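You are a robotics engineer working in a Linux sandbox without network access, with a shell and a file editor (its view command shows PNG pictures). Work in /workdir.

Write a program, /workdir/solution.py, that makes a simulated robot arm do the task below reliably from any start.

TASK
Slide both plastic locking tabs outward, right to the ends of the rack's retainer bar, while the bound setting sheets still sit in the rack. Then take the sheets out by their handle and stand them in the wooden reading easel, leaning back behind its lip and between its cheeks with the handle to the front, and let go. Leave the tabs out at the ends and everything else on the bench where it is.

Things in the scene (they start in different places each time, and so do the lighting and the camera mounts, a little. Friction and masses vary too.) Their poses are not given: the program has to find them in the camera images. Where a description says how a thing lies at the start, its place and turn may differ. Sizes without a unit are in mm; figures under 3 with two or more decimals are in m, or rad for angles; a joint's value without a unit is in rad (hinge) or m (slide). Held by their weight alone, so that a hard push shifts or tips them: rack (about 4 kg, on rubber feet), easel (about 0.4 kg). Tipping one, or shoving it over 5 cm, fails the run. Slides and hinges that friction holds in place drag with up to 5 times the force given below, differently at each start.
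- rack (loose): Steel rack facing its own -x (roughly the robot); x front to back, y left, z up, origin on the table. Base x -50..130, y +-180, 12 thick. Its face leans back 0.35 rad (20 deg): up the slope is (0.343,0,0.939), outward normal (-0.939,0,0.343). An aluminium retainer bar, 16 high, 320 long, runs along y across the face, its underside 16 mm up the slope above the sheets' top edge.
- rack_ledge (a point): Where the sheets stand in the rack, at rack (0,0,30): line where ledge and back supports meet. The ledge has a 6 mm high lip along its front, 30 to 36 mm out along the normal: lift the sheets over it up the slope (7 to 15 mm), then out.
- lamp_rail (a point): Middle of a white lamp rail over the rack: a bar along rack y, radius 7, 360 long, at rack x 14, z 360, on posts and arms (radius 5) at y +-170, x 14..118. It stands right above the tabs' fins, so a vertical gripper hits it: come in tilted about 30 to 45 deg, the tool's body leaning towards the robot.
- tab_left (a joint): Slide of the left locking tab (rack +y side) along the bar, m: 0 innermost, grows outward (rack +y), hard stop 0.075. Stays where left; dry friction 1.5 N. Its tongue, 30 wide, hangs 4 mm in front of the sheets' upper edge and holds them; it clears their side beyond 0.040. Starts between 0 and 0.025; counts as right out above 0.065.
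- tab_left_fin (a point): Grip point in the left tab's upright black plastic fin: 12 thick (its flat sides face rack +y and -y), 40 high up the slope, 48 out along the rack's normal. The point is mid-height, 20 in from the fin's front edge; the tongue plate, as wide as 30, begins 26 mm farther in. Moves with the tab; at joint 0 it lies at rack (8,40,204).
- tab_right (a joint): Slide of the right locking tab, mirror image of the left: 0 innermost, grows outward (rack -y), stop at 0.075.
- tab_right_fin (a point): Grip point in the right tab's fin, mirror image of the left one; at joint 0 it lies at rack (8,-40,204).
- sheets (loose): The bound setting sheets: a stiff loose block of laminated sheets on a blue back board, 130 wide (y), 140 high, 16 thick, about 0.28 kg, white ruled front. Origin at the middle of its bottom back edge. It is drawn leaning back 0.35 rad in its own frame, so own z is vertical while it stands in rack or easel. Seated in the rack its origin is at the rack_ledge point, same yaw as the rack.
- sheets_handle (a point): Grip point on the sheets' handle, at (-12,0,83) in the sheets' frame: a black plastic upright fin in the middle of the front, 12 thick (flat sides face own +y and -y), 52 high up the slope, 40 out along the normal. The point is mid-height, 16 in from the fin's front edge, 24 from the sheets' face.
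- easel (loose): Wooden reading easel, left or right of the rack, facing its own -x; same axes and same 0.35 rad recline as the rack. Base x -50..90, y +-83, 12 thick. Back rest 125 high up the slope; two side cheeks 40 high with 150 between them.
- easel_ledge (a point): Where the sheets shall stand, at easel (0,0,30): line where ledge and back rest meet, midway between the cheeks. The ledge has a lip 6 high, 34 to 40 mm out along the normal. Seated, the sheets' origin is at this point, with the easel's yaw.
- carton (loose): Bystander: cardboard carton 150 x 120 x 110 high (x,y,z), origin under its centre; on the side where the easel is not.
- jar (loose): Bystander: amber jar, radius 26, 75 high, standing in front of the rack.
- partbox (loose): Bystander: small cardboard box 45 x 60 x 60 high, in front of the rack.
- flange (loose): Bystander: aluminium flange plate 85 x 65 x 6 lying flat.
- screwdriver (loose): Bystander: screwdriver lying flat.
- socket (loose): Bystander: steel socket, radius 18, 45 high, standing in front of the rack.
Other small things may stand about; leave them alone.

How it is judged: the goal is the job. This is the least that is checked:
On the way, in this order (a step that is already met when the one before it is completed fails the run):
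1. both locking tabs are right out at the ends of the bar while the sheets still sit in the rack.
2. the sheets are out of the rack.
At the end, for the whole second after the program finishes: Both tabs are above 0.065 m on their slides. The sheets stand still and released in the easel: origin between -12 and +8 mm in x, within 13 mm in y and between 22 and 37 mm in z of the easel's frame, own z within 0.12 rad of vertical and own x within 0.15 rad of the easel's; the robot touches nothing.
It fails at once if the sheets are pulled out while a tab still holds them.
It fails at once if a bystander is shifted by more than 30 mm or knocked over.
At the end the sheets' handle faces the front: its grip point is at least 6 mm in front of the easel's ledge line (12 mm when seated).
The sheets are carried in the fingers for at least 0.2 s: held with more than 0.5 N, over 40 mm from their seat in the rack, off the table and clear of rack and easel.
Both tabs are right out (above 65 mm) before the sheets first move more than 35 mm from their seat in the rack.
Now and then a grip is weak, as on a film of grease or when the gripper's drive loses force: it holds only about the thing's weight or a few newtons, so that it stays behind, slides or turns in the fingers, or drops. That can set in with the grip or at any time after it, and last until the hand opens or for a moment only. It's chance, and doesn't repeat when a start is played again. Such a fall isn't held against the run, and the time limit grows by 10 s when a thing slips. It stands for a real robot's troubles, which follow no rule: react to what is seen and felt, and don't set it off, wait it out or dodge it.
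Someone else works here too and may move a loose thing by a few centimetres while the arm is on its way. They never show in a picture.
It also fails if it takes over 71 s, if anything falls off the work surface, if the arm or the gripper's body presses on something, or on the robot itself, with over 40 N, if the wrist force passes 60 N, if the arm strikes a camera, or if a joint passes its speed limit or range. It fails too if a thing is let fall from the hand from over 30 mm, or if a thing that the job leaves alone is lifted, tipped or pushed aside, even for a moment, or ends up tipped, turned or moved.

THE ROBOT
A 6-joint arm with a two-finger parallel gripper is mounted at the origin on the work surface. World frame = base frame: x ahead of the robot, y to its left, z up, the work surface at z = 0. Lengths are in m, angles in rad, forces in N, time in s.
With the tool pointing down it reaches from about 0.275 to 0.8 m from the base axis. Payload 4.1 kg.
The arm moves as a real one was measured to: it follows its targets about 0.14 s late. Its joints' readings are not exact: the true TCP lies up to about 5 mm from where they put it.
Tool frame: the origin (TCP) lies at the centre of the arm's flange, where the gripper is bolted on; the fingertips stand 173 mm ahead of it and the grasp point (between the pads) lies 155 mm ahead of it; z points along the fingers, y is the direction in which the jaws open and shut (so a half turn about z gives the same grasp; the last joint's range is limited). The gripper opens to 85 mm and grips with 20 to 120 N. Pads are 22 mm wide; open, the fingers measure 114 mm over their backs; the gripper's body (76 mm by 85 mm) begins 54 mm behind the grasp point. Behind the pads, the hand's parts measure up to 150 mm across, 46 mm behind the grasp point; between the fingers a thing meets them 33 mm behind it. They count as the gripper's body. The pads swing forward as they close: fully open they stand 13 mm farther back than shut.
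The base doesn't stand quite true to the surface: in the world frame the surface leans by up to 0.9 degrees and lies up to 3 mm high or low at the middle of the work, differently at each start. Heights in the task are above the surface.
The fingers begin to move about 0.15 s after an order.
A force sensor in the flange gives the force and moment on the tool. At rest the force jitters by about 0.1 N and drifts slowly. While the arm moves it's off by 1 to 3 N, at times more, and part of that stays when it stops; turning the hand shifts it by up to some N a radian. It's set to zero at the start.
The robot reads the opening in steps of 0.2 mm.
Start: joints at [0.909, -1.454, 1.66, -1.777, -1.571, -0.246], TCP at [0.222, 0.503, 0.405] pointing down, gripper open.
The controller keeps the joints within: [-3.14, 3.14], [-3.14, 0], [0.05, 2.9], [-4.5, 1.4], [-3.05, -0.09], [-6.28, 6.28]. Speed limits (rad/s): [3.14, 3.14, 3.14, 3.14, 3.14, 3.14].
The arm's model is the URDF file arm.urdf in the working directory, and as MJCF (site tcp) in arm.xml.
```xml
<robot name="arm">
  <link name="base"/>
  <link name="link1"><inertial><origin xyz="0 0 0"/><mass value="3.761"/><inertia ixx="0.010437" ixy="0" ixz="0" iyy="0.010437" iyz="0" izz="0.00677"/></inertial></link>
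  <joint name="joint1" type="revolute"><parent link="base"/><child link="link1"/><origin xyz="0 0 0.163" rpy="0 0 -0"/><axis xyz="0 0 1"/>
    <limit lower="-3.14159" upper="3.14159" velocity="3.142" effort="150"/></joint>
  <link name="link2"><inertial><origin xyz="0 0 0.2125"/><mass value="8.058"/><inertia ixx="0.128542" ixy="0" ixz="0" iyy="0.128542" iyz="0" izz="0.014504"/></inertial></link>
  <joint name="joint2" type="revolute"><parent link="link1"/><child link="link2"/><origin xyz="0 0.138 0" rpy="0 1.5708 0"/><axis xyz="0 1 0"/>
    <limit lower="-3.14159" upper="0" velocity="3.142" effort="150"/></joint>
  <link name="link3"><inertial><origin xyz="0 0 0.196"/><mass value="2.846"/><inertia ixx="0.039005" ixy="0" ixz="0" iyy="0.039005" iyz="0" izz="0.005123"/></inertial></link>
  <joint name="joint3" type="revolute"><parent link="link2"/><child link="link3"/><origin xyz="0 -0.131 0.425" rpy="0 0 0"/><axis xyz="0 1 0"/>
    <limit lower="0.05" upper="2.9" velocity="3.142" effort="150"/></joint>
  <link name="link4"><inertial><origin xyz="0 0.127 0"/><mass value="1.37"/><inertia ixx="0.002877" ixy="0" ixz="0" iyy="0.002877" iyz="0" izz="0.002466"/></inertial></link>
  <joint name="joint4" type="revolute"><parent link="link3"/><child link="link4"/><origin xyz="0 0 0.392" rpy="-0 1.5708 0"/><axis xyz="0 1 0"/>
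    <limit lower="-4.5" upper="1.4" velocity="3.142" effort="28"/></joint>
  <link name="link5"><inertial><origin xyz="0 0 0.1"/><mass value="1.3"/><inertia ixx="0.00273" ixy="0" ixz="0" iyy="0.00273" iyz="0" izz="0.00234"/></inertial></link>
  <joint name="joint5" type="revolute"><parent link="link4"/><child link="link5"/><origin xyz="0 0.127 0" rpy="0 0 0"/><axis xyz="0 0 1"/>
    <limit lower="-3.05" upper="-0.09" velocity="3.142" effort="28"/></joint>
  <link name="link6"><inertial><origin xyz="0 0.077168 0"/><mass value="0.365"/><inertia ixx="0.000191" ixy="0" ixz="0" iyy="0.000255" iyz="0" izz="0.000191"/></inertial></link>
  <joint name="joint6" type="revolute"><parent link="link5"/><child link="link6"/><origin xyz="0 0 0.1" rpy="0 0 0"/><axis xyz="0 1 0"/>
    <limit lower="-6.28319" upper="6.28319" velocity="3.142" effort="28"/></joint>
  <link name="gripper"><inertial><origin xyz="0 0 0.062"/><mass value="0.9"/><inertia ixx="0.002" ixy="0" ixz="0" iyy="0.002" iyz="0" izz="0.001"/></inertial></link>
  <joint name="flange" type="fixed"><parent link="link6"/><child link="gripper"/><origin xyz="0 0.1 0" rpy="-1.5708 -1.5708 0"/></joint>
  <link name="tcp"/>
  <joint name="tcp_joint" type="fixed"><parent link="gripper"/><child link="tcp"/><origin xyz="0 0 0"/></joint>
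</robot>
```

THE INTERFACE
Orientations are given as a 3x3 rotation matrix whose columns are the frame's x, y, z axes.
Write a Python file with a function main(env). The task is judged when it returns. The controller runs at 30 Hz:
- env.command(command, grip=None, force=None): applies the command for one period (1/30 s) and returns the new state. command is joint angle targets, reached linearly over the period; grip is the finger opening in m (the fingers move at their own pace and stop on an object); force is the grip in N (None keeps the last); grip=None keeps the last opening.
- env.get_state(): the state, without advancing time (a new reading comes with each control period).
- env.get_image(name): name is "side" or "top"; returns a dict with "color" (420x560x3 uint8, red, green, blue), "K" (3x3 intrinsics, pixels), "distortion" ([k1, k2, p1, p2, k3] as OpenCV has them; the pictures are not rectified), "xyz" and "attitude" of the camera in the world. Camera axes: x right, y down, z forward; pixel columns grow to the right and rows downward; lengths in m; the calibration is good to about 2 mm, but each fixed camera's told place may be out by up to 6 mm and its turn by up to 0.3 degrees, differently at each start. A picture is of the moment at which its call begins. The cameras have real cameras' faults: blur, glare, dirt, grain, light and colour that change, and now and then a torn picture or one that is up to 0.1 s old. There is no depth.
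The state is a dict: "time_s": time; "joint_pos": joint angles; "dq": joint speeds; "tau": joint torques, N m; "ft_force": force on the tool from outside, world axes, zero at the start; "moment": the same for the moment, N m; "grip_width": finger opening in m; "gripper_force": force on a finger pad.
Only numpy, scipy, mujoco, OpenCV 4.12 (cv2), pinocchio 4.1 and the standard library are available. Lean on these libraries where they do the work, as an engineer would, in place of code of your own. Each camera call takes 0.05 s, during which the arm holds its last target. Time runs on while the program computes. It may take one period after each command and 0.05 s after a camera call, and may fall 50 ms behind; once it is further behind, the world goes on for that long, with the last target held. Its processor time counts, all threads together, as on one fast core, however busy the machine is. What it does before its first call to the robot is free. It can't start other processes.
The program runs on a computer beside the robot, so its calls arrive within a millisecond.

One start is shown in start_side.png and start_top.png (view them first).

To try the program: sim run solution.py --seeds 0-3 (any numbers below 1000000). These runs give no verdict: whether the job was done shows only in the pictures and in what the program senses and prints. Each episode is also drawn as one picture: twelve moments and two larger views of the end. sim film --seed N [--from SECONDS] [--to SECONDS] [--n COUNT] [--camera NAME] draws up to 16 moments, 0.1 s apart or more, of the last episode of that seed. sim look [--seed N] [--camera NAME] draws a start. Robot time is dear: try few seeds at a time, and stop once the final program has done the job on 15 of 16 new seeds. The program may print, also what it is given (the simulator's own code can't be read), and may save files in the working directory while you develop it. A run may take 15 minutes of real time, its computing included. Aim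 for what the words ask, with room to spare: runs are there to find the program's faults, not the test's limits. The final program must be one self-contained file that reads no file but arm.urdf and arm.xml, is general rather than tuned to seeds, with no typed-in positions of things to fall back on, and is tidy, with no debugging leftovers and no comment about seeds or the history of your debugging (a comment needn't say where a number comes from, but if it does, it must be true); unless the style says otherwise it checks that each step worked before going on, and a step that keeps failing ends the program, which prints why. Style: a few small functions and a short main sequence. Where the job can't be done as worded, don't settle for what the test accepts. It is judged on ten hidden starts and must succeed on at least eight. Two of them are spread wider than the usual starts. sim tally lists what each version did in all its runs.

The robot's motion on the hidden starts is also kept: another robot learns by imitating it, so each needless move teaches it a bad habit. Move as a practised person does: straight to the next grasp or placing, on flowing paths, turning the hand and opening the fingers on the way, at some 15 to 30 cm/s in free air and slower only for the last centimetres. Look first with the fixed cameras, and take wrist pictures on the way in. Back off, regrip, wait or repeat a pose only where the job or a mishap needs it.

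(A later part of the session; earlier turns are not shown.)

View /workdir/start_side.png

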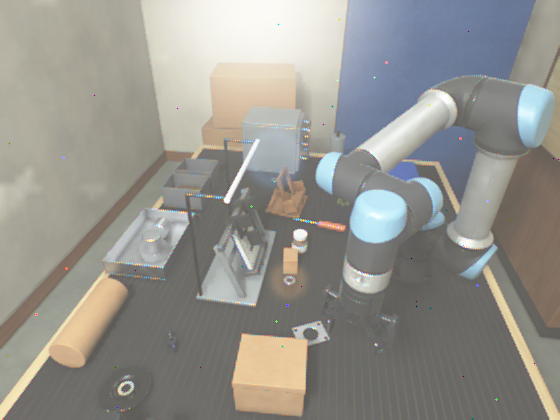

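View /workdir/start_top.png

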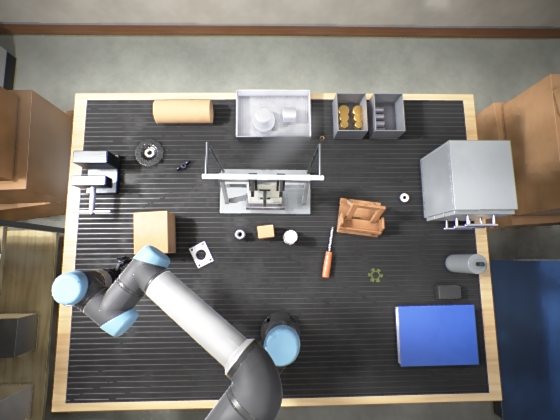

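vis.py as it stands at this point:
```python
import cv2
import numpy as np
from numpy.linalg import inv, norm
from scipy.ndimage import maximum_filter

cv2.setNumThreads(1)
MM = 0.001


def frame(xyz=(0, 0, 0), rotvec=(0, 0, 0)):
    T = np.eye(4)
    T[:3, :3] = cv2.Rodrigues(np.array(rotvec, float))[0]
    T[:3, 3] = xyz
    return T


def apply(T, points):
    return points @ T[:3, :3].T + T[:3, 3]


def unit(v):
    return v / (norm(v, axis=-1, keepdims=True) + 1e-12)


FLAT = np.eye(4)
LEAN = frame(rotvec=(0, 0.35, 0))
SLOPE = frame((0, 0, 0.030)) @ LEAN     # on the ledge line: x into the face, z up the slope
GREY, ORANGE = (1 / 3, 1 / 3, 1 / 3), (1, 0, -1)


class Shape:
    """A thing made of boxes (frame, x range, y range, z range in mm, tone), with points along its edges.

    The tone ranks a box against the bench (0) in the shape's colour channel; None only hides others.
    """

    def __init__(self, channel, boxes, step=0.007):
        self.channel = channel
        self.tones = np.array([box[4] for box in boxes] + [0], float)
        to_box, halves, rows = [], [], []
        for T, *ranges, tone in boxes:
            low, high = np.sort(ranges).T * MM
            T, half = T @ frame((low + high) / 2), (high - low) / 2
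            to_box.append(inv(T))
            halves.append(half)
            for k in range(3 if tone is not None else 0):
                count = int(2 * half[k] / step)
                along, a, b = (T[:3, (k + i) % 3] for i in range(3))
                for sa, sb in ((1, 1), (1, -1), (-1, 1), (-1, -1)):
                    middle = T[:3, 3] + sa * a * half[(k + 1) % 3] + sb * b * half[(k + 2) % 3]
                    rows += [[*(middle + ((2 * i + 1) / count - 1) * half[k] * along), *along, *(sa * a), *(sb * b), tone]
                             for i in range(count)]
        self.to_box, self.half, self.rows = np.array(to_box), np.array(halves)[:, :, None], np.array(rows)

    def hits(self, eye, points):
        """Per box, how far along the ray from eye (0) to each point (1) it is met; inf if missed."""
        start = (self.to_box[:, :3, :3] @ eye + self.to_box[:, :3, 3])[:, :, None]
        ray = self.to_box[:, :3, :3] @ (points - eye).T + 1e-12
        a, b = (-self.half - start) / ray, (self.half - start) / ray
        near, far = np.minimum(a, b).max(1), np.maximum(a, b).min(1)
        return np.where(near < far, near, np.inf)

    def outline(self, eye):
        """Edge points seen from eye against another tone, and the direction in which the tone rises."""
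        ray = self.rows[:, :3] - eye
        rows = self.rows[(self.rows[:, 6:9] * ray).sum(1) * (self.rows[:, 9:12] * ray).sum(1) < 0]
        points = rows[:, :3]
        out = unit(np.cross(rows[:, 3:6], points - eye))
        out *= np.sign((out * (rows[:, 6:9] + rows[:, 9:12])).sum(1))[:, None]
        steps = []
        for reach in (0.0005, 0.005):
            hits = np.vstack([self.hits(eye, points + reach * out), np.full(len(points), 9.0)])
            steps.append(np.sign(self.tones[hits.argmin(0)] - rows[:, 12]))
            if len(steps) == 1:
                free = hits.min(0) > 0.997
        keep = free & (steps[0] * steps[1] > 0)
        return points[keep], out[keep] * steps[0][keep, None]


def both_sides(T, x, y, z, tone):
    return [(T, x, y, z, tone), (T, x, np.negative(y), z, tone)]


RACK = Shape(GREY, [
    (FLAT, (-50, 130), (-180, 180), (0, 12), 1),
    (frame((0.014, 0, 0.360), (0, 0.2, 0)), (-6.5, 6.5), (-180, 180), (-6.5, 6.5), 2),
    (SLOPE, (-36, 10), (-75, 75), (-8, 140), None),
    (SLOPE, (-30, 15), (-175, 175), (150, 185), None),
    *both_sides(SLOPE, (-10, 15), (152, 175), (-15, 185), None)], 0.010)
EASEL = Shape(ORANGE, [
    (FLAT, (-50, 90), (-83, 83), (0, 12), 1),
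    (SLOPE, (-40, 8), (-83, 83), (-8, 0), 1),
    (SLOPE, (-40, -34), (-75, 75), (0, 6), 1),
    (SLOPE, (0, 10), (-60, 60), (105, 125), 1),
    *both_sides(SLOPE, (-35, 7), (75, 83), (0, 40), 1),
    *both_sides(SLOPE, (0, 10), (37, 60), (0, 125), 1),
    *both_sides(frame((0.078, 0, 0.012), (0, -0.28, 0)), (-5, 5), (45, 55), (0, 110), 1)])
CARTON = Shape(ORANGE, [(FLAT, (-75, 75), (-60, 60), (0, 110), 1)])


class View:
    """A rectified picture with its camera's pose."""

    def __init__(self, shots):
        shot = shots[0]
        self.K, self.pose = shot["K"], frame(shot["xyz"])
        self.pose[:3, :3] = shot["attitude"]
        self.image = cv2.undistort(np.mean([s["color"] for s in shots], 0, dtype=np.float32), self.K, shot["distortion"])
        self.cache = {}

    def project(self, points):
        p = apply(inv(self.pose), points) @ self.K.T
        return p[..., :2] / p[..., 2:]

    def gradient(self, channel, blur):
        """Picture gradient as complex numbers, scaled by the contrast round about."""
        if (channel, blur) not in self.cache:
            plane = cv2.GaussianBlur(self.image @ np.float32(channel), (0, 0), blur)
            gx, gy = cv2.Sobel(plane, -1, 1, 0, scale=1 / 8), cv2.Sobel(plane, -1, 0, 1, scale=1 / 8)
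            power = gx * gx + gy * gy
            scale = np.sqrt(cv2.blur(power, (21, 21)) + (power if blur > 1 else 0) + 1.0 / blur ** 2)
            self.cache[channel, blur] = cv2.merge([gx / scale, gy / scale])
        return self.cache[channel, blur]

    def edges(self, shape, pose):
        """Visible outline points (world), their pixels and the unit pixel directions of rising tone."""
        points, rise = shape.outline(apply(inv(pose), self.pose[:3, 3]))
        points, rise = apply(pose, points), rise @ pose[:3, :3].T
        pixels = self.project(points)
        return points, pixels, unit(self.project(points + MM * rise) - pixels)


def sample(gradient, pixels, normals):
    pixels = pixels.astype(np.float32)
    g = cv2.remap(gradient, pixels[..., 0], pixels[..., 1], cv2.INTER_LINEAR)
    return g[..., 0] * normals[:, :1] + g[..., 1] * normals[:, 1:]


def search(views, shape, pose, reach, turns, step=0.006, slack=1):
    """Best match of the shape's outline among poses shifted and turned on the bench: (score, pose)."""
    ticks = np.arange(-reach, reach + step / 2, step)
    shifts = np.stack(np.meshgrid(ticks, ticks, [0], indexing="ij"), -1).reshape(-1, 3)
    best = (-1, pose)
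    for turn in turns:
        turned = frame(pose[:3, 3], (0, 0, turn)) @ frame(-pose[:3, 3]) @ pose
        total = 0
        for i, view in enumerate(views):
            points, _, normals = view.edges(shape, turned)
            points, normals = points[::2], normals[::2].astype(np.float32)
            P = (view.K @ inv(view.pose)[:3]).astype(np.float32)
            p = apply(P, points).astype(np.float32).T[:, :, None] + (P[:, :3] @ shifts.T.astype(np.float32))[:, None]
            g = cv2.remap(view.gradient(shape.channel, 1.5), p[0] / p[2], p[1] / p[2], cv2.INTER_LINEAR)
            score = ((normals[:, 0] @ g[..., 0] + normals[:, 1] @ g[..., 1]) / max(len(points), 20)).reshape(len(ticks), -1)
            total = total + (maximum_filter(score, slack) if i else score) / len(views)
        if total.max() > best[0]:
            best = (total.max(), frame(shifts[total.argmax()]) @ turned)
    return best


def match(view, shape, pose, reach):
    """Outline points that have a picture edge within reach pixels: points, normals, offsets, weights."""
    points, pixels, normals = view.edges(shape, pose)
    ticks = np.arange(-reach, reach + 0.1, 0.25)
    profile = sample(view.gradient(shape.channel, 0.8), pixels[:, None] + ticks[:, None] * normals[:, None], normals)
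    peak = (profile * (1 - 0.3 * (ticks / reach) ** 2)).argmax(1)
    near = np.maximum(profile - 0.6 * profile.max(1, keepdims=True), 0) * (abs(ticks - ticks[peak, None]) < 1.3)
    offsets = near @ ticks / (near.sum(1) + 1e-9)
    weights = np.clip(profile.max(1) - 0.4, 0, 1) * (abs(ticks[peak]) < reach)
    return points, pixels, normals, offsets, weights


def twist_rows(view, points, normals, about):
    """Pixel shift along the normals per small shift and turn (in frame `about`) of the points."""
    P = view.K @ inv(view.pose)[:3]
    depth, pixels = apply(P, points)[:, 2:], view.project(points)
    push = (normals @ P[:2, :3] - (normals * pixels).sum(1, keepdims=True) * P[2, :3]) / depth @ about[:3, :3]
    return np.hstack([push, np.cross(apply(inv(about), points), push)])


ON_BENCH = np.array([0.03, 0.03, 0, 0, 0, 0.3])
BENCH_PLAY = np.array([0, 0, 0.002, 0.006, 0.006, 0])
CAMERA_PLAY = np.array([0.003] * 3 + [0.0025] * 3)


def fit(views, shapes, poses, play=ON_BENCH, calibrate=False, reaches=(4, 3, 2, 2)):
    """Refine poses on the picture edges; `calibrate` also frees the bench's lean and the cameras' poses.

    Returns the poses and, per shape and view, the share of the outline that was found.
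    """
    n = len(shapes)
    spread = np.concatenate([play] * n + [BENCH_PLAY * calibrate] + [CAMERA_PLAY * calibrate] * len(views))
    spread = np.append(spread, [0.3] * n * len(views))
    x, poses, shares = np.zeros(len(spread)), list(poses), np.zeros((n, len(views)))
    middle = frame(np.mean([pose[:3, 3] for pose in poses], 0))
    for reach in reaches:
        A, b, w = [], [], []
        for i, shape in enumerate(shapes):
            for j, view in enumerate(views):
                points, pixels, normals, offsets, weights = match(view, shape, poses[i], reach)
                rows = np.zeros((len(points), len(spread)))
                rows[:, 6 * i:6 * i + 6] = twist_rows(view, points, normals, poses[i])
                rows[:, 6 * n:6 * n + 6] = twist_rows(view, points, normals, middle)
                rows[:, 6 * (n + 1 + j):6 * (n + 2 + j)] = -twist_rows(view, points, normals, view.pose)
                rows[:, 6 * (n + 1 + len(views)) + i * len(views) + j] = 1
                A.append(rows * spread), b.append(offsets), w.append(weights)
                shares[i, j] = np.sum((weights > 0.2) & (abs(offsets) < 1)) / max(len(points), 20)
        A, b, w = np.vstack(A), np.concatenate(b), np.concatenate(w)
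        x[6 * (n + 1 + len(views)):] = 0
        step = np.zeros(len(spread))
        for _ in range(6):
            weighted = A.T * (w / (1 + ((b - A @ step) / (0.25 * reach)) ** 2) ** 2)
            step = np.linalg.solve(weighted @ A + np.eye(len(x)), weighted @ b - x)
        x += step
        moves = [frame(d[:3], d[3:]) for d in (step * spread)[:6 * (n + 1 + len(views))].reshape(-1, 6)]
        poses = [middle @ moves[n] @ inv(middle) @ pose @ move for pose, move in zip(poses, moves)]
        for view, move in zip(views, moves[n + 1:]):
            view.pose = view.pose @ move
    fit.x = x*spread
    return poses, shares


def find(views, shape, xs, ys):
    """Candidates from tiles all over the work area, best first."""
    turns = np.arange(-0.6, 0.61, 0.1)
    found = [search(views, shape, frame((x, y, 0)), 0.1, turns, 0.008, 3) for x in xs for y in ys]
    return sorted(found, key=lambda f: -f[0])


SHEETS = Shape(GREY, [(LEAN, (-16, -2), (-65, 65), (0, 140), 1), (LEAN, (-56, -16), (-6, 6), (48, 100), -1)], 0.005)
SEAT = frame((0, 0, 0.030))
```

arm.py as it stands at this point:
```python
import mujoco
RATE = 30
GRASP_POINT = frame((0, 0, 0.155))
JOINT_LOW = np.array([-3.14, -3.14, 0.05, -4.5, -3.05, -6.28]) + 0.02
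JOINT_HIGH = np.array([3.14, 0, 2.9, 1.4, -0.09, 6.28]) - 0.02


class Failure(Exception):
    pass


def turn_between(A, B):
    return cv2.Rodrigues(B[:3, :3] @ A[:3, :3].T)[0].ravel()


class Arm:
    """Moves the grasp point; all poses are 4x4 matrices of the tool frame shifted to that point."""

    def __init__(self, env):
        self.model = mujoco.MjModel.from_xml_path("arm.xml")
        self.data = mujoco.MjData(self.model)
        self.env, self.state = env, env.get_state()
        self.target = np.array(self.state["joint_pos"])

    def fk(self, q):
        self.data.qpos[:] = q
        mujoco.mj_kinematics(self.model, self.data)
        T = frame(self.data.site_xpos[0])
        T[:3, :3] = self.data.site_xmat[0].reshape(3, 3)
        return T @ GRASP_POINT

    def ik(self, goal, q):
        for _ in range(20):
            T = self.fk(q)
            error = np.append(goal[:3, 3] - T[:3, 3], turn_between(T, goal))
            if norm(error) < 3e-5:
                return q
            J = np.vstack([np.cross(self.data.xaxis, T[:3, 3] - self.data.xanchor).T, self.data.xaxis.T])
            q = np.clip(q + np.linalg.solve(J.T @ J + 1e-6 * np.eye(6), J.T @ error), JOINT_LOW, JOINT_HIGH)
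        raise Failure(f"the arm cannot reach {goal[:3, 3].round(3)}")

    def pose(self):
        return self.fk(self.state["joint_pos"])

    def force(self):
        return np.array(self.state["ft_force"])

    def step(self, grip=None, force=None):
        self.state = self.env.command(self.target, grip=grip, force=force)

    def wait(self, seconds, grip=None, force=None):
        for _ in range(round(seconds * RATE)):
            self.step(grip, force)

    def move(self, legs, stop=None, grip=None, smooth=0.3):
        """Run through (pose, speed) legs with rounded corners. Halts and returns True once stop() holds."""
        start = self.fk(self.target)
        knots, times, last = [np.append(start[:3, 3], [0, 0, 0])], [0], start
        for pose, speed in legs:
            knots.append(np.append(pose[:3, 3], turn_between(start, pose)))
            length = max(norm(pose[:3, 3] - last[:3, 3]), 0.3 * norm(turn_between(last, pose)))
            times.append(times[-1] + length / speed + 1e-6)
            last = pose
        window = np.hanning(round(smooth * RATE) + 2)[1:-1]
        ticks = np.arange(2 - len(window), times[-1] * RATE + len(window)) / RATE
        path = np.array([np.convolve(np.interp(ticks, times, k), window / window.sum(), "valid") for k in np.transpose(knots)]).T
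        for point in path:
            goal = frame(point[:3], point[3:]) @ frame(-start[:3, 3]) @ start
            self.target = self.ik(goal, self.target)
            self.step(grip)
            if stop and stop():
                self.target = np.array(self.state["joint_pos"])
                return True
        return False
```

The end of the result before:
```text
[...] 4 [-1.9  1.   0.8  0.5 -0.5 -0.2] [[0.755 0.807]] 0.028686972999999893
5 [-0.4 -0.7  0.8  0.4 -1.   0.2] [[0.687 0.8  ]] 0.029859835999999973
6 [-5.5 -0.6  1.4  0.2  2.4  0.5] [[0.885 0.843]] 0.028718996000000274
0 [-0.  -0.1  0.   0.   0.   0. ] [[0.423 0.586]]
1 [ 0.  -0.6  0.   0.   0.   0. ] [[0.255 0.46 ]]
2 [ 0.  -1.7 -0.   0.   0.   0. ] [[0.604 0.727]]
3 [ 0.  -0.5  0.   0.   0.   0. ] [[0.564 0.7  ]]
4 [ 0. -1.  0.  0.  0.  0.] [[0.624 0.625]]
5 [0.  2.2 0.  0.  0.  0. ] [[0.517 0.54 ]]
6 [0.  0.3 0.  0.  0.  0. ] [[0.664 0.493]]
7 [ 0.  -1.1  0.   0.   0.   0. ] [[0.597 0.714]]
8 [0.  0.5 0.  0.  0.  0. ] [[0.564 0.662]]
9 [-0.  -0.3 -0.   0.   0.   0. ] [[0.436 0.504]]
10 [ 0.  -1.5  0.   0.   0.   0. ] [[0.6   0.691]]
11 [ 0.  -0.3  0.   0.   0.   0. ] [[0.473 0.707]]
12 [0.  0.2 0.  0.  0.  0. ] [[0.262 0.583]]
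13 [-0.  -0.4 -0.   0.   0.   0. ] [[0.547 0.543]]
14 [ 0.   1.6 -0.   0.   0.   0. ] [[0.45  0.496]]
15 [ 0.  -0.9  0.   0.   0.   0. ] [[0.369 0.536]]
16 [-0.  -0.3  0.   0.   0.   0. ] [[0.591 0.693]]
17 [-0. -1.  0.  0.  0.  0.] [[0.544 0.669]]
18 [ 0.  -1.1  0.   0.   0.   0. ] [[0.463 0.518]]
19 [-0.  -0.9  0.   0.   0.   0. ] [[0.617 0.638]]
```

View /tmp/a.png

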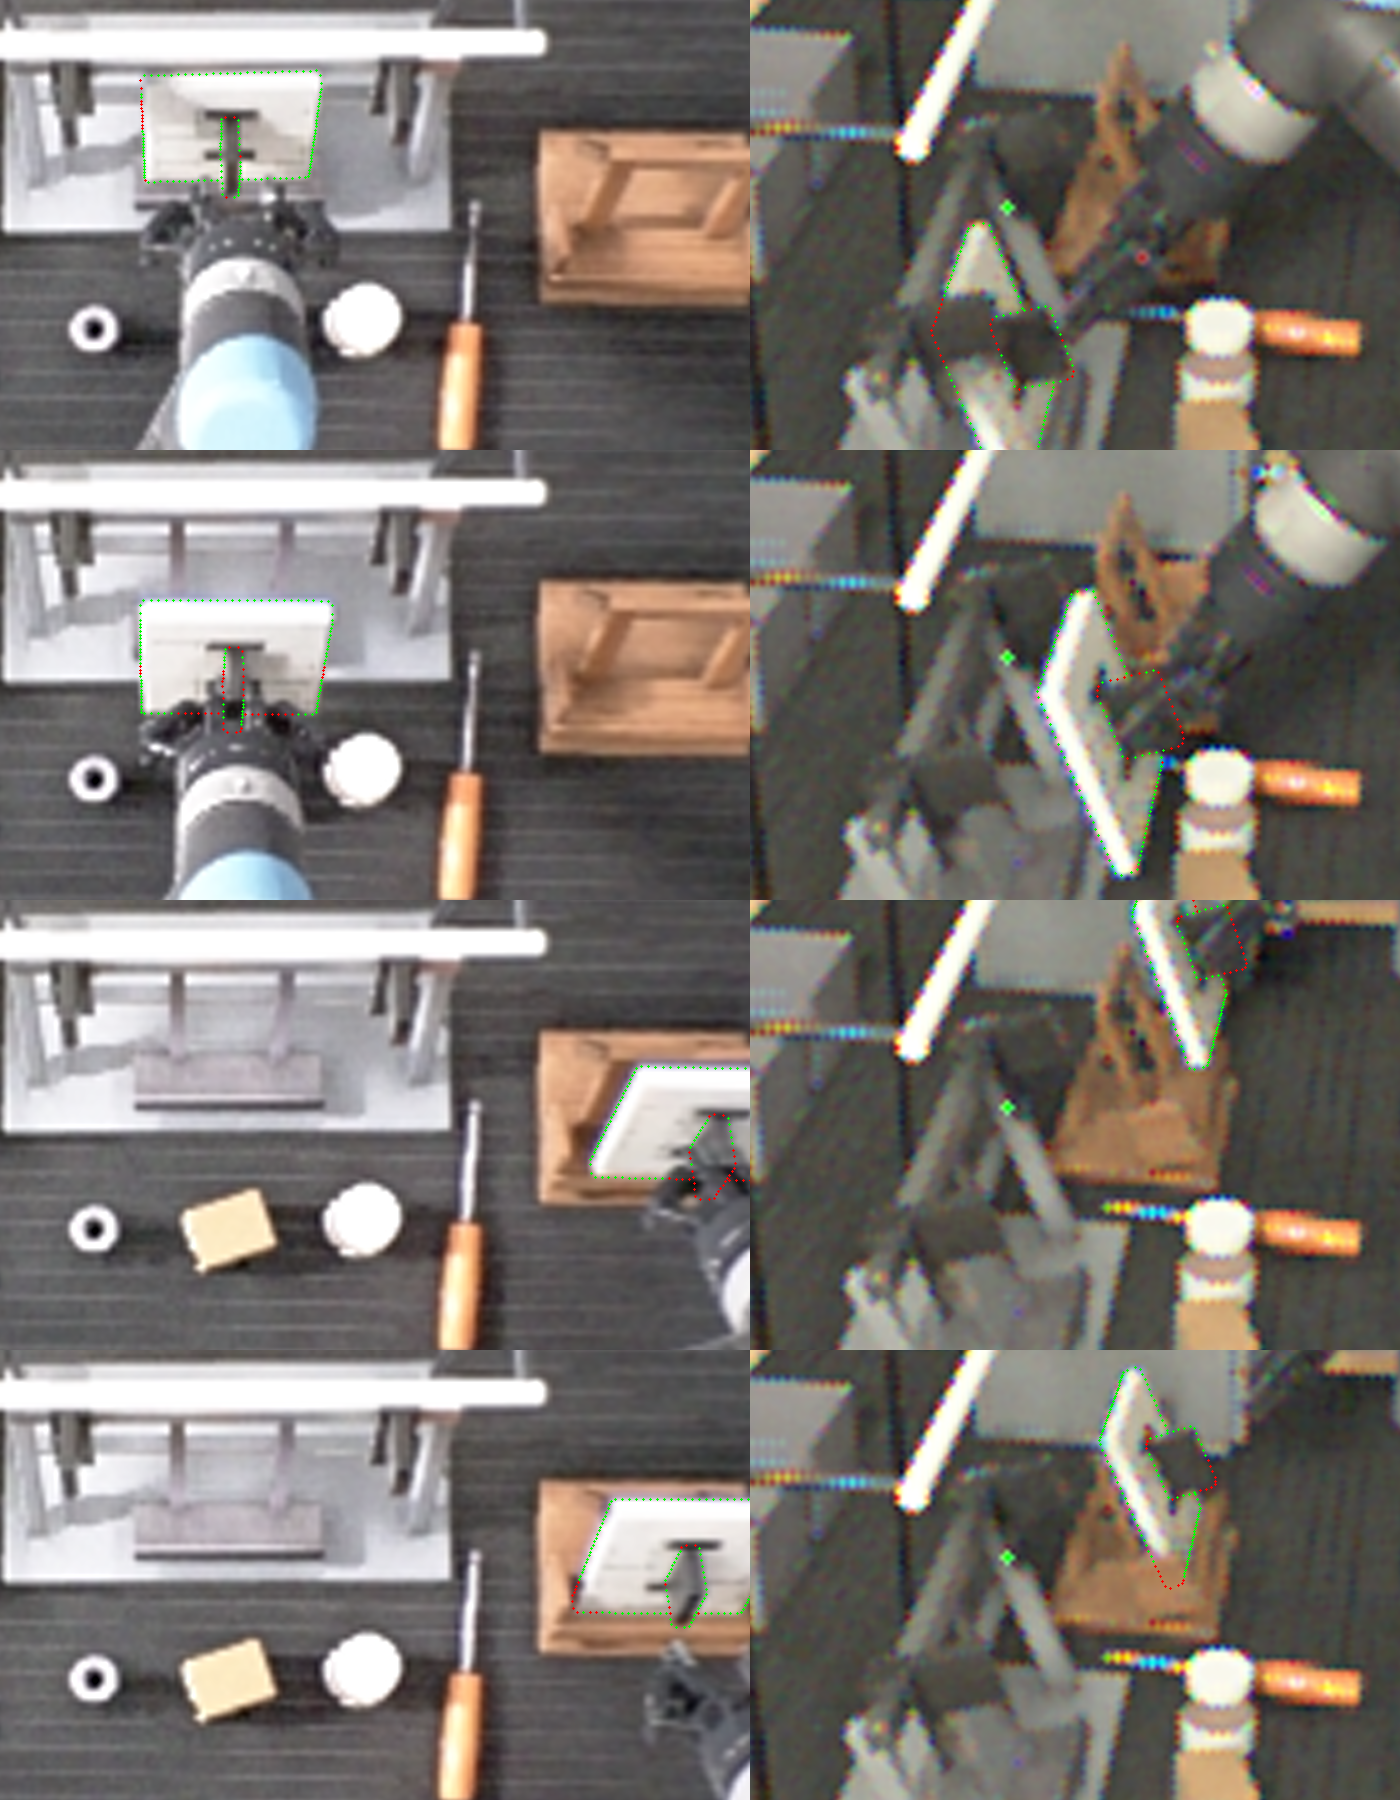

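```bash
cd /workdir; cat > solution.py <<'E'
"""Slide the rack's locking tabs out, then move the setting sheets from the rack to the easel.

Things are found by fitting box models to edges in both fixed cameras. The tabs are pushed with the
shut fingers until their end stops are felt; the sheets are carried by their handle.
Poses are 4x4 matrices in the world frame.
"""
import cv2
import mujoco
import numpy as np
from numpy.linalg import inv, norm
from scipy.ndimage import maximum_filter

cv2.setNumThreads(1)

MM = 0.001
RATE = 30
RECLINE = 0.35
TILT = 0.62                 # usual lean of the hand from vertical, clear of the lamp rail
TILT_RANGE = (-0.17, 1.15)  # leans at which the wrist stays clear of the bench
FAST, NEAR, FEEL = 0.27, 0.10, 0.02     # m/s: in free air, close to things, when expecting a touch
OPEN, GRIP_FORCE = 0.040, 70
BUMP_FORCE = 20
STOP_FORCE = 12             # N; more than a tab's drag can be
STOP_SIDE = 96.5            # mm from the rack's middle to the shut fingers' middle at a tab's end stop
CARRY_HEIGHT = 0.195        # of the grasp point; the sheets then pass over bystanders and cheeks
TRIES = 4


class Failure(Exception):
    """A step cannot be done; the message says why."""


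# ---------------------------------------------------------------- frames

def frame(xyz=(0, 0, 0), rotvec=(0, 0, 0)):
    T = np.eye(4)
    T[:3, :3] = cv2.Rodrigues(np.array(rotvec, float))[0]
    T[:3, 3] = xyz
    return T


def apply(T, points):
    return points @ T[:3, :3].T + T[:3, 3]


def unit(v):
    return v / (norm(v, axis=-1, keepdims=True) + 1e-12)


def turn_between(A, B):
    return cv2.Rodrigues(B[:3, :3] @ A[:3, :3].T)[0].ravel()


def placed(pose, xyz):
    """The pose's attitude at another place."""
    return frame(xyz - pose[:3, 3]) @ pose


def turned(pose, rotvec, about):
    return frame(about, rotvec) @ frame(-about) @ pose


FLAT = np.eye(4)
SLOPE = frame((0, 0, 0.030), (0, RECLINE, 0))   # on the ledge line: x into the face, z up the slope
HANDLE = np.array([-46, 0, 74]) * MM            # grasp point on the sheets; the tips stay 9 mm off the paper


def at(stand, out=0, side=0, up=0):
    """Slope frame of the rack or easel, shifted by so many mm. Seated sheets have the pose at(stand)."""
    return stand @ SLOPE @ frame(np.array([-out, side, up]) * MM)


def tool(angle=TILT + RECLINE):
    """Hand attitude in a slope frame: pointing down the slope, turned into the face by angle."""
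    return frame(rotvec=(0, np.pi - angle, 0)) @ frame(rotvec=(0, 0, np.pi))


def lean(pose):
    """How far sheets lean back from vertical."""
    return np.arctan2(-pose[2, 0], pose[2, 2])


# ---------------------------------------------------------------- models of the things

class Shape:
    """A thing made of boxes (frame, x range, y range, z range in mm, tone), with points along its edges.

    The tone ranks a box against the bench (0) in the colour channel; a box with None only hides others.
    """

    def __init__(self, channel, step, boxes):
        self.channel = channel
        self.tones = np.array([box[4] for box in boxes] + [0], float)
        to_box, halves, rows = [], [], []
        for T, *ranges, tone in boxes:
            low, high = np.sort(ranges).T * MM
            T, half = T @ frame((low + high) / 2), (high - low) / 2
            to_box.append(inv(T))
            halves.append(half)
            if tone is not None:
                rows += [[*row, tone] for row in self.box_edges(T, half, step * MM)]
        self.to_box, self.half, self.rows = np.array(to_box), np.array(halves)[:, :, None], np.array(rows)

    @staticmethod
    def box_edges(T, half, step):
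        """Rows of: point, direction of its edge, normals of the two faces that meet there."""
        for k, i, j in ((0, 1, 2), (1, 2, 0), (2, 0, 1)):
            count = int(2 * half[k] / step)
            for a in (T[:3, i], -T[:3, i]):
                for b in (T[:3, j], -T[:3, j]):
                    for s in np.linspace(-half[k], half[k], 2 * count + 1)[1::2]:
                        yield [*(T[:3, 3] + s * T[:3, k] + half[i] * a + half[j] * b), *T[:3, k], *a, *b]

    def hits(self, eye, points):
        """Where the rays from eye (0) to the points (1) meet each box, and in a last row the far background."""
        start = (self.to_box[:, :3, :3] @ eye + self.to_box[:, :3, 3])[:, :, None]
        ray = self.to_box[:, :3, :3] @ (points - eye).T + 1e-12
        a, b = (-self.half - start) / ray, (self.half - start) / ray
        near, far = np.minimum(a, b).max(1), np.maximum(a, b).min(1)
        return np.vstack([np.where(near < far, near, np.inf), np.full(len(points), 9.0)])

    def outline(self, eye):
        """Edge points seen from eye against another tone, and the directions in which the tone rises."""
        ray = self.rows[:, :3] - eye
        rows = self.rows[(self.rows[:, 6:9] * ray).sum(1) * (self.rows[:, 9:12] * ray).sum(1) < 0]
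        points, along, faces, tone = rows[:, :3], rows[:, 3:6], rows[:, 6:9] + rows[:, 9:12], rows[:, 12]
        out = unit(np.cross(along, points - eye))
        out *= np.sign((out * faces).sum(1))[:, None]
        close, wide = (self.hits(eye, points + gap * out) for gap in (0.5 * MM, 5 * MM))
        rise = np.sign(self.tones[close.argmin(0)] - tone)
        keep = (close.min(0) > 0.997) & (rise * (self.tones[wide.argmin(0)] - tone) > 0)
        return points[keep], out[keep] * rise[keep, None]


def both_sides(T, x, y, z, tone):
    return [(T, x, y, z, tone), (T, x, np.negative(y), z, tone)]


GREY, ORANGE = (1 / 3, 1 / 3, 1 / 3), (1, 0, -1)
RACK = Shape(GREY, 10, [
    (FLAT, (-50, 130), (-180, 180), (0, 12), 1),                                            # base
    (frame((0.014, 0, 0.360), (0, 0.2, 0)), (-6.5, 6.5), (-180, 180), (-6.5, 6.5), 2),      # lamp rail
    (SLOPE, (-36, 10), (-75, 75), (-8, 140), None),                                         # ledge and sheets
    (SLOPE, (-30, 15), (-175, 175), (150, 185), None),                                      # bar and tabs
    *both_sides(SLOPE, (-10, 15), (152, 175), (-15, 185), None)])                           # uprights
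EASEL = Shape(ORANGE, 7, [
    (FLAT, (-50, 90), (-83, 83), (0, 12), 1),                                               # base
    (SLOPE, (-40, 8), (-83, 83), (-8, 0), 1),                                               # ledge
    (SLOPE, (-40, -34), (-75, 75), (0, 6), 1),                                              # lip
    (SLOPE, (0, 10), (-60, 60), (105, 125), 1),                                             # top bar
    *both_sides(SLOPE, (-35, 7), (75, 83), (0, 40), 1),                                     # cheeks
    *both_sides(SLOPE, (0, 10), (37, 60), (0, 125), 1),                                     # uprights
    *both_sides(frame((0.078, 0, 0.012), (0, -0.28, 0)), (-5, 5), (45, 55), (0, 110), 1)])  # struts
SHEETS = Shape(GREY, 5, [
    (FLAT, (-16, -2), (-65, 65), (0, 140), 1),                                              # paper
    (FLAT, (-56, -16), (-6, 6), (48, 100), -1)])                                            # handle

# Expected play of a pose in its own frame: shift x, y, z (m) and turn about x, y, z (rad).
STANDING_PLAY = np.array([0.03, 0.03, 0, 0, 0, 0.3])
HELD_PLAY = np.array([0.01, 0.002, 0.01, 0.005, 0.2, 0.005])
LOOSE_PLAY = np.array([0.01, 0.01, 0.01, 0.1, 0.2, 0.1])
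BENCH_PLAY = np.array([0, 0, 0.002, 0.006, 0.006, 0])
CAMERA_PLAY = np.array([0.003, 0.003, 0.003, 0.0025, 0.0025, 0.0025])


# ---------------------------------------------------------------- fitting models to pictures

class View:
    """The rectified mean of some pictures from one camera."""

    def __init__(self, shots):
        self.K, self.pose = shots[0]["K"], frame(shots[0]["xyz"])
        self.pose[:3, :3] = shots[0]["attitude"]
        image = np.mean([shot["color"] for shot in shots], 0, dtype=np.float32)
        self.image = cv2.undistort(image, self.K, shots[0]["distortion"])
        self.gradients = {}

    def matrix(self):
        return self.K @ inv(self.pose)[:3]

    def project(self, points):
        p = apply(self.matrix(), points)
        return p[..., :2] / p[..., 2:]

    def slope(self, channel, blur, u, v, normals):
        """Picture gradient along the normals at pixels (u, v), one row per normal, relative to the local contrast."""
        if (channel, blur) not in self.gradients:
            plane = cv2.GaussianBlur(self.image @ np.float32(channel), (0, 0), blur)
            gx, gy = cv2.Sobel(plane, -1, 1, 0, scale=1 / 8), cv2.Sobel(plane, -1, 0, 1, scale=1 / 8)
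            power = gx * gx + gy * gy
            scale = np.sqrt(cv2.blur(power, (21, 21)) + (power if blur > 1 else 0) + 1 / blur ** 2)
            self.gradients[channel, blur] = cv2.merge([gx / scale, gy / scale])
        g = cv2.remap(self.gradients[channel, blur], np.float32(u), np.float32(v), cv2.INTER_LINEAR)
        normals = np.float32(normals)
        return g[..., 0] * normals[:, :1] + g[..., 1] * normals[:, 1:]

    def outline(self, shape, pose):
        """The shape's outline points in the world, and the directions of rising tone in the picture."""
        points, rise = shape.outline(apply(inv(pose), self.pose[:3, 3]))
        points, beside = apply(pose, points), apply(pose, points + MM * rise)
        return points, unit(self.project(beside) - self.project(points))

    def edge_offsets(self, shape, points, normals, reach):
        """How many pixels along its normal each outline point is from a picture edge, and how sure that is."""
        ticks = np.arange(-reach, reach + 0.1, 0.25)
        u, v = self.project(points).T[:, :, None] + normals.T[:, :, None] * ticks
        profile = self.slope(shape.channel, 0.8, u, v, normals)
        peak = ticks[(profile * (1 - 0.3 * (ticks / reach) ** 2)).argmax(1)]
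        crest = np.maximum(profile - 0.6 * profile.max(1, keepdims=True), 0) * (abs(ticks - peak[:, None]) < 1.3)
        return crest @ ticks / (crest.sum(1) + 1e-9), np.clip(profile.max(1) - 0.4, 0, 1) * (abs(peak) < reach)

    def jacobian(self, points, normals, about):
        """Pixels moved along the normals per shift and turn of the points in the frame `about`."""
        P = self.matrix()
        along = (normals * self.project(points)).sum(1, keepdims=True)
        shift = (normals @ P[:2, :3] - along * P[2, :3]) / apply(P, points)[:, 2:] @ about[:3, :3]
        return np.hstack([shift, np.cross(apply(inv(about), points), shift)])


def search(views, shape, poses, reach, step=0.006, slack=1):
    """Slide each pose over the bench to where the outline matches best. Returns (score, pose), best first.

    `slack` is how many steps the cameras may disagree by.
    """
    ticks = np.arange(-round(reach / step), round(reach / step) + 1) * step
    shifts = np.stack(np.meshgrid(ticks, ticks, [0], indexing="ij"), -1).reshape(-1, 3)
    found = []
    for pose in poses:
        scores = []
        for view in views:
            points, normals = view.outline(shape, pose)
            P = view.matrix()
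            u, v, w = np.float32(apply(P, points[::2]).T[:, :, None]) + np.float32(P[:, :3] @ shifts.T)[:, None]
            scores.append(view.slope(shape.channel, 1.5, u / w, v / w, normals[::2]).mean(0).reshape(len(ticks), -1))
        total = (scores[0] + maximum_filter(scores[1], slack)) / 2
        found.append((total.max(), frame(shifts[total.argmax()]) @ pose))
    return sorted(found, key=lambda item: -item[0])


def fit(views, shapes, poses, play, calibrate=False):
    """Refine poses on the picture edges by robust least squares; `calibrate` frees the bench and cameras too.

    Returns the poses and the share of each shape's outline that was found.
    """
    n, m = len(shapes), len(views)
    twists = 6 * (n + 1 + m)    # things, bench, cameras; then one edge bloom (pixels) per thing and camera
    spread = np.concatenate([play] * n + [BENCH_PLAY * calibrate] + [CAMERA_PLAY * calibrate] * m + [[0.3] * n * m])
    total, shares = np.zeros(len(spread)), np.zeros((n, m))
    bench = frame(np.mean([pose[:3, 3] for pose in poses], 0))
    for reach in (5, 4, 3, 2, 2) if calibrate else (4, 3, 2, 2):
        blocks = []
        for i, j in np.ndindex(n, m):
            view = views[j]
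            points, normals = view.outline(shapes[i], poses[i])
            offsets, weights = view.edge_offsets(shapes[i], points, normals, reach)
            J = np.zeros((len(points), len(spread)))
            for slot, about, sign in ((i, poses[i], 1), (n, bench, 1), (n + 1 + j, view.pose, -1)):
                if spread[6 * slot:6 * slot + 6].any():
                    J[:, 6 * slot:6 * slot + 6] = sign * view.jacobian(points, normals, about)
            J[:, twists + i * m + j] = 1
            blocks.append((J * spread, offsets, weights))
            shares[i, j] = np.mean((weights > 0.2) & (abs(offsets) < 1))
        J, offsets, weights = (np.concatenate(part) for part in zip(*blocks))
        step = np.zeros(len(spread))
        for _ in range(6):
            weighted = J.T * (weights / (1 + ((offsets - J @ step) / (0.25 * reach)) ** 2) ** 2)
            step = np.linalg.solve(weighted @ J + np.eye(len(step)), weighted @ offsets - total)
        total[:twists] += step[:twists]
        moves = [frame(d[:3], d[3:]) for d in (step * spread)[:twists].reshape(-1, 6)]
        poses = [bench @ moves[n] @ inv(bench) @ pose @ move for pose, move in zip(poses, moves)]
        for view, move in zip(views, moves[n + 1:]):
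            view.pose = view.pose @ move
    return poses, shares.mean(1)


def best_fit(views, shape, poses, play):
    """Refine each pose and keep the one with most of its outline found: (share, pose)."""
    fits = [fit(views, [shape], [pose], play) for pose in poses]
    (pose,), (share,) = max(fits, key=lambda item: item[1][0])
    return share, pose


class Scene:
    """Keeps track of the rack and the easel, and finds the sheets."""

    def __init__(self, env):
        self.env, self.top_views = env, []
        for _ in range(TRIES):
            views = [View([env.get_image(name) for _ in range(2)]) for name in ("top", "side")]
            rough = [self.survey(views, RACK, (0.45, 0.65), (-0.2, 0, 0.2)),
                     self.survey(views, EASEL, (0.38, 0.58), (-0.5, -0.3, 0.3, 0.5))]
            (self.rack, self.easel), shares = fit(views, [RACK, EASEL], rough, STANDING_PLAY, calibrate=True)
            if shares.min() > 0.5:
                self.cameras, self.views = [view.pose for view in views], views
                return
        raise Failure("the rack and the easel were not both found in the pictures")

    @staticmethod
    def survey(views, shape, xs, ys):
        """Rough pose of a thing anywhere in the tiles round xs, ys."""
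        poses = [frame((x, y, 0), (0, 0, yaw)) for x in xs for y in ys for yaw in np.linspace(-0.6, 0.6, 13)]
        return search(views, shape, poses, 0.105, step=0.008, slack=3)[0][1]

    def look(self):
        self.views = [View([self.env.get_image(name)]) for name in ("top", "side")]
        for view, pose in zip(self.views, self.cameras):
            view.pose = pose
        self.top_views.append(self.views[0])

    def shift(self, offset):
        """Correct all that the cameras say by an offset found by touch."""
        self.rack, self.easel, *self.cameras = (frame(offset) @ T for T in (self.rack, self.easel, *self.cameras))

    def follow(self, shape, pose):
        """The thing's pose in the last look; the old one stands unless the thing has clearly moved."""
        poses = [pose @ frame(rotvec=(0, 0, yaw)) for yaw in np.linspace(-0.24, 0.24, 7)]
        _, rough = search(self.views, shape, poses, 0.06)[0]
        _, new = best_fit(self.views, shape, [rough], STANDING_PLAY)
        (old_score, _), (new_score, _) = (search(self.views, shape, [T], 0)[0] for T in (pose, new))
        return new if new_score > max(old_score + 0.03, 0.3) else pose

    def sheets_near(self, expected, play):
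        """Pose of sheets that are within some mm of the expected pose, or None."""
        share, pose = best_fit(self.views, SHEETS, [expected], play)
        return pose if share > 0.45 else None

    def sheets_held(self, expected):
        """Pose of sheets in the hand, where they may have turned or slid, or None."""
        share, pose = best_fit(self.views, SHEETS, [expected], HELD_PLAY)
        if share < 0.65:
            poses = [frame((0, 0, -sag)) @ turned(expected, angle * expected[:3, 1], apply(expected, HANDLE))
                     for angle in np.arange(-0.3, 1.4, 0.12) for sag in (0, 0.01, 0.02)]
            poses = [pose] + [T for _, T in search(self.views, SHEETS, poses, 0.012)[:3]]
            share, pose = best_fit(self.views, SHEETS, poses, HELD_PLAY)
        return pose if share > 0.45 else None

    def sheets_fallen(self, near):
        """Pose of sheets that lie or lean, handle up, somewhere below the point `near`."""
        poses = []
        for tip in np.linspace(0.3, np.pi / 2, 7):
            for yaw in np.linspace(-1.2, 1.2, 13):
                attitude = frame(rotvec=(0, 0, yaw)) @ frame(rotvec=(0, tip, 0))
                x, y, _ = near - apply(attitude, HANDLE)
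                poses += [placed(attitude, np.array([x, y, z])) for z in (0.005, 0.03)]
        poses = [T for _, T in search(self.views, SHEETS, poses, 0.15, step=0.008, slack=3)[:12]]
        share, pose = best_fit(self.views, SHEETS, poses, 2 * LOOSE_PLAY)
        share, pose = best_fit(self.views, SHEETS, [pose], LOOSE_PLAY)
        if share < 0.55:
            raise Failure("the sheets fell and are not to be seen with their handle up")
        return pose

    def free_spot(self, near):
        """A bare patch of bench within reach, big enough for the sheets."""
        busy = np.inf
        for view in self.top_views:     # the least over all looks leaves out the arm
            detail = cv2.GaussianBlur(view.image, (0, 0), 2.5) - cv2.GaussianBlur(view.image, (0, 0), 6)
            busy = np.minimum(busy, abs(detail).max(2))
        spots = np.mgrid[0.2:0.5:0.02, -0.45:0.46:0.02, 0:1].reshape(3, -1).T
        spots = spots[(norm(spots, axis=1) > 0.3) & (apply(inv(self.rack), spots)[:, 0] < -0.15)]
        patch = np.mgrid[-0.08:0.081:0.008, -0.08:0.081:0.008, 0:1].reshape(3, -1).T
        u, v = np.int32(self.views[0].project(spots[:, None] + patch)).transpose(2, 0, 1)
        return spots[np.argmin(np.log(busy[v, u].max(1)) + norm(spots - near, axis=1))]


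# ---------------------------------------------------------------- the arm

class Arm:
    """Moves the hand: the tool frame shifted to the grasp point."""

    LOW = np.array([-3.14, -3.14, 0.05, -4.5, -3.05, -6.28]) + 0.02
    HIGH = np.array([3.14, 0, 2.9, 1.4, -0.09, 6.28]) - 0.02
    MAX_JOINT_SPEED = 2.0
    GRASP_POINT = frame((0, 0, 0.155))

    def __init__(self, env):
        self.model = mujoco.MjModel.from_xml_path("arm.xml")
        self.data = mujoco.MjData(self.model)
        self.env, self.state = env, env.get_state()
        self.target = np.array(self.state["joint_pos"])

    def fk(self, q):
        self.data.qpos[:] = q
        mujoco.mj_kinematics(self.model, self.data)
        T = frame(self.data.site("tcp").xpos)
        T[:3, :3] = self.data.site("tcp").xmat.reshape(3, 3)
        return T @ self.GRASP_POINT

    def ik(self, goal, q):
        for _ in range(20):
            T = self.fk(q)
            error = np.append(goal[:3, 3] - T[:3, 3], turn_between(T, goal))
            if norm(error) < 3e-5:
                return q
            J = np.vstack([np.cross(self.data.xaxis, T[:3, 3] - self.data.xanchor).T, self.data.xaxis.T])
            q = np.clip(q + np.linalg.solve(J.T @ J + 1e-6 * np.eye(6), J.T @ error), self.LOW, self.HIGH)
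        raise Failure(f"the arm cannot reach {goal[:3, 3].round(3)}")

    def pose(self):
        return self.fk(self.state["joint_pos"])

    def goal(self):
        return self.fk(self.target)

    def wrench(self):
        return np.array([self.state["ft_force"], self.state["moment"]])

    def holding(self):
        return 0.008 < self.state["grip_width"] < 0.016

    def step(self, grip=None):
        self.state = self.env.command(self.target, grip=grip, force=GRIP_FORCE)

    def wait(self, seconds, grip=None, until=lambda: False):
        for _ in range(round(seconds * RATE)):
            self.step(grip)
            if until():
                return

    def path(self, legs, smooth):
        """Hand poses, one per period, along (pose, speed) legs with corners rounded over `smooth` seconds."""
        start = last = self.goal()
        knots, times = [np.append(start[:3, 3], [0, 0, 0])], [0]
        for pose, speed in legs:
            knots.append(np.append(pose[:3, 3], turn_between(start, pose)))
            length = max(norm(pose[:3, 3] - last[:3, 3]), 0.3 * norm(turn_between(last, pose)))
            times.append(times[-1] + length / speed + 1e-6)
            last = pose
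        window = np.hanning(round(smooth * RATE) + 2)[1:-1]
        ticks = np.arange(2 - len(window), times[-1] * RATE + len(window)) / RATE
        tracks = [np.convolve(np.interp(ticks, times, k), window / window.sum(), "valid") for k in zip(*knots)]
        return [placed(frame(rotvec=point[3:]) @ start, point[:3]) for point in np.transpose(tracks)]

    def move(self, legs, until=lambda change: False, grip=None, grip_after=0, smooth=0.3):
        """Follow the legs. Halts and returns False on a bump, or once until(change of force and moment) holds."""
        start = self.wrench()
        for i, pose in enumerate(self.path(legs, smooth)):
            goal = self.ik(pose, self.target)
            periods = max(1, int(np.ceil(abs(goal - self.target).max() * RATE / self.MAX_JOINT_SPEED)))
            for self.target in np.linspace(self.target, goal, periods + 1)[1:]:
                self.step(grip if i >= grip_after * RATE else None)
            change = self.wrench() - start
            if norm(change[0]) > max(BUMP_FORCE, norm(start[0]) + BUMP_FORCE / 2) or until(change):
                self.target = np.array(self.state["joint_pos"])
                return False
        return True

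    def travel(self, legs, **options):
        if not self.move(legs, **options):
            raise Failure(f"the hand bumped into something at {self.pose()[:3, 3].round(3)}")


# ---------------------------------------------------------------- the steps

def push_tab(arm, rack, sign, lead_in, slow_from, unloaded):
    """Push a tab outward with the shut fingers. Returns how far to the side (mm) its stop was felt, or None."""
    def side():
        return apply(inv(rack), arm.pose()[:3, 3])[1] / MM

    def at_stop(_):
        # The moment about the flange is a far quieter measure of the side force than the force reading.
        push = (arm.wrench()[1] - unloaded) @ np.cross(rack[:3, 1], arm.pose()[:3, 2]) / 0.165
        return sign * side() > sign * slow_from - 12 and sign * push > STOP_FORCE

    legs = [(at(rack, 63, slow_from, 170) @ tool(), 0.15), (at(rack, 63, sign * 112, 170) @ tool(), FEEL)]
    missed = arm.move(lead_in + legs, until=at_stop)
    return None if missed else side()


def slide_tabs(arm, scene):
    """Go in between the fins and push one tab, then the other, against its end stop."""
    for attempt in range(TRIES):
        back_out = [(arm.goal() @ frame((0, 0, -0.05)), NEAR)] if attempt else []
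        arm.travel(back_out + [(at(scene.rack, 140, 0, 200) @ tool(), FAST)], grip=0, smooth=0.5)
        scene.look()
        rack = scene.rack = scene.follow(RACK, scene.rack)
        arm.step()
        unloaded = arm.wrench()[1]
        lead_in = [(at(rack, 105, 0, 186) @ tool(), 0.15), (at(rack, 63, 0, 170) @ tool(), NEAR)]
        left = push_tab(arm, rack, 1, lead_in, STOP_SIDE - 10, unloaded)
        if left is not None and abs(left - STOP_SIDE) < 13:
            right = push_tab(arm, rack, -1, [], left - 2 * STOP_SIDE + 5, unloaded)
            if right is not None and abs(left - right - 2 * STOP_SIDE) < 6:
                scene.shift(rack[:3, 1] * (left + right) / 2 * MM)
                return
        print("The tabs' end stops were not felt where they should be.")
    raise Failure("the tabs could not be pushed right out")


def seated(sheets, stand, slack=0):
    """Whether the sheets stand behind the lip of the rack or easel."""
    x, y, z = apply(inv(stand), sheets[:3, 3]) / MM
    askew = norm(turn_between(at(stand), sheets))
    return -10 - slack < x < 8 and abs(y) < 13 + slack and 23 < z < 37 + slack / 2 and askew < 0.11 + slack / 100


def choose_grip(sheets, rack):
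    """Hand pose on the handle, in the sheets' frame: as near the usual one as the bench and lamp rail allow."""
    x, y, z = apply(inv(rack) @ sheets, HANDLE)
    under_rail = np.arctan2(x + 0.09, 0.360 - z) if abs(y) < 0.28 else -np.pi
    tilt = max(TILT + RECLINE - lean(sheets), TILT_RANGE[0], under_rail)
    return frame(HANDLE) @ tool(tilt + lean(sheets))


def grasp(arm, scene, sheets, via):
    """Come to the handle by way of the legs `via` and grip it. Returns the sheets' pose and the grip, or None."""
    in_rack = seated(sheets, scene.rack, 3)
    grip = choose_grip(sheets, scene.rack)
    above = grip @ frame((0, 0, -0.05))
    arm.travel(via + [(sheets @ above, 0.18)], grip=OPEN, grip_after=0.25)
    scene.look()
    if in_rack:
        rack = scene.follow(RACK, scene.rack)
        sheets, scene.rack = rack @ inv(scene.rack) @ sheets, rack
    else:
        sheets = scene.follow(SHEETS, sheets)
    legs = [(sheets @ above, NEAR), (sheets @ grip @ frame((0, 0, -0.012)), NEAR), (sheets @ grip, 0.05)]
    if not arm.move(legs):
        return None
    arm.wait(0.8, grip=0, until=arm.holding)
    arm.wait(0.1)
    return (sheets, grip) if arm.holding() else None


def lift(arm, scene, sheets, grip):
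    """Lift the sheets just free and see that they came along; if not, lower the hand again and return False."""
    if seated(sheets, scene.rack, 3):
        stages = [sheets @ frame((-0.002, 0, 0.011)), sheets @ frame((-0.012, 0, 0.011))]
    else:
        stages = [frame((0, 0, 0.02)) @ sheets]
    if arm.move([(stage @ grip, 0.06) for stage in stages], smooth=0.2):
        arm.wait(0.1)
        scene.look()
        seen = scene.sheets_held(stages[-1])
        scene.easel = scene.follow(EASEL, scene.easel)
        if arm.holding() and (seen is None or seated(seen @ inv(stages[-1]) @ seen, stages[-1])):
            return True
    arm.move([(stage @ grip, 0.05) for stage in stages[-2::-1] + [sheets]], smooth=0.2)
    return False
E
echo
```

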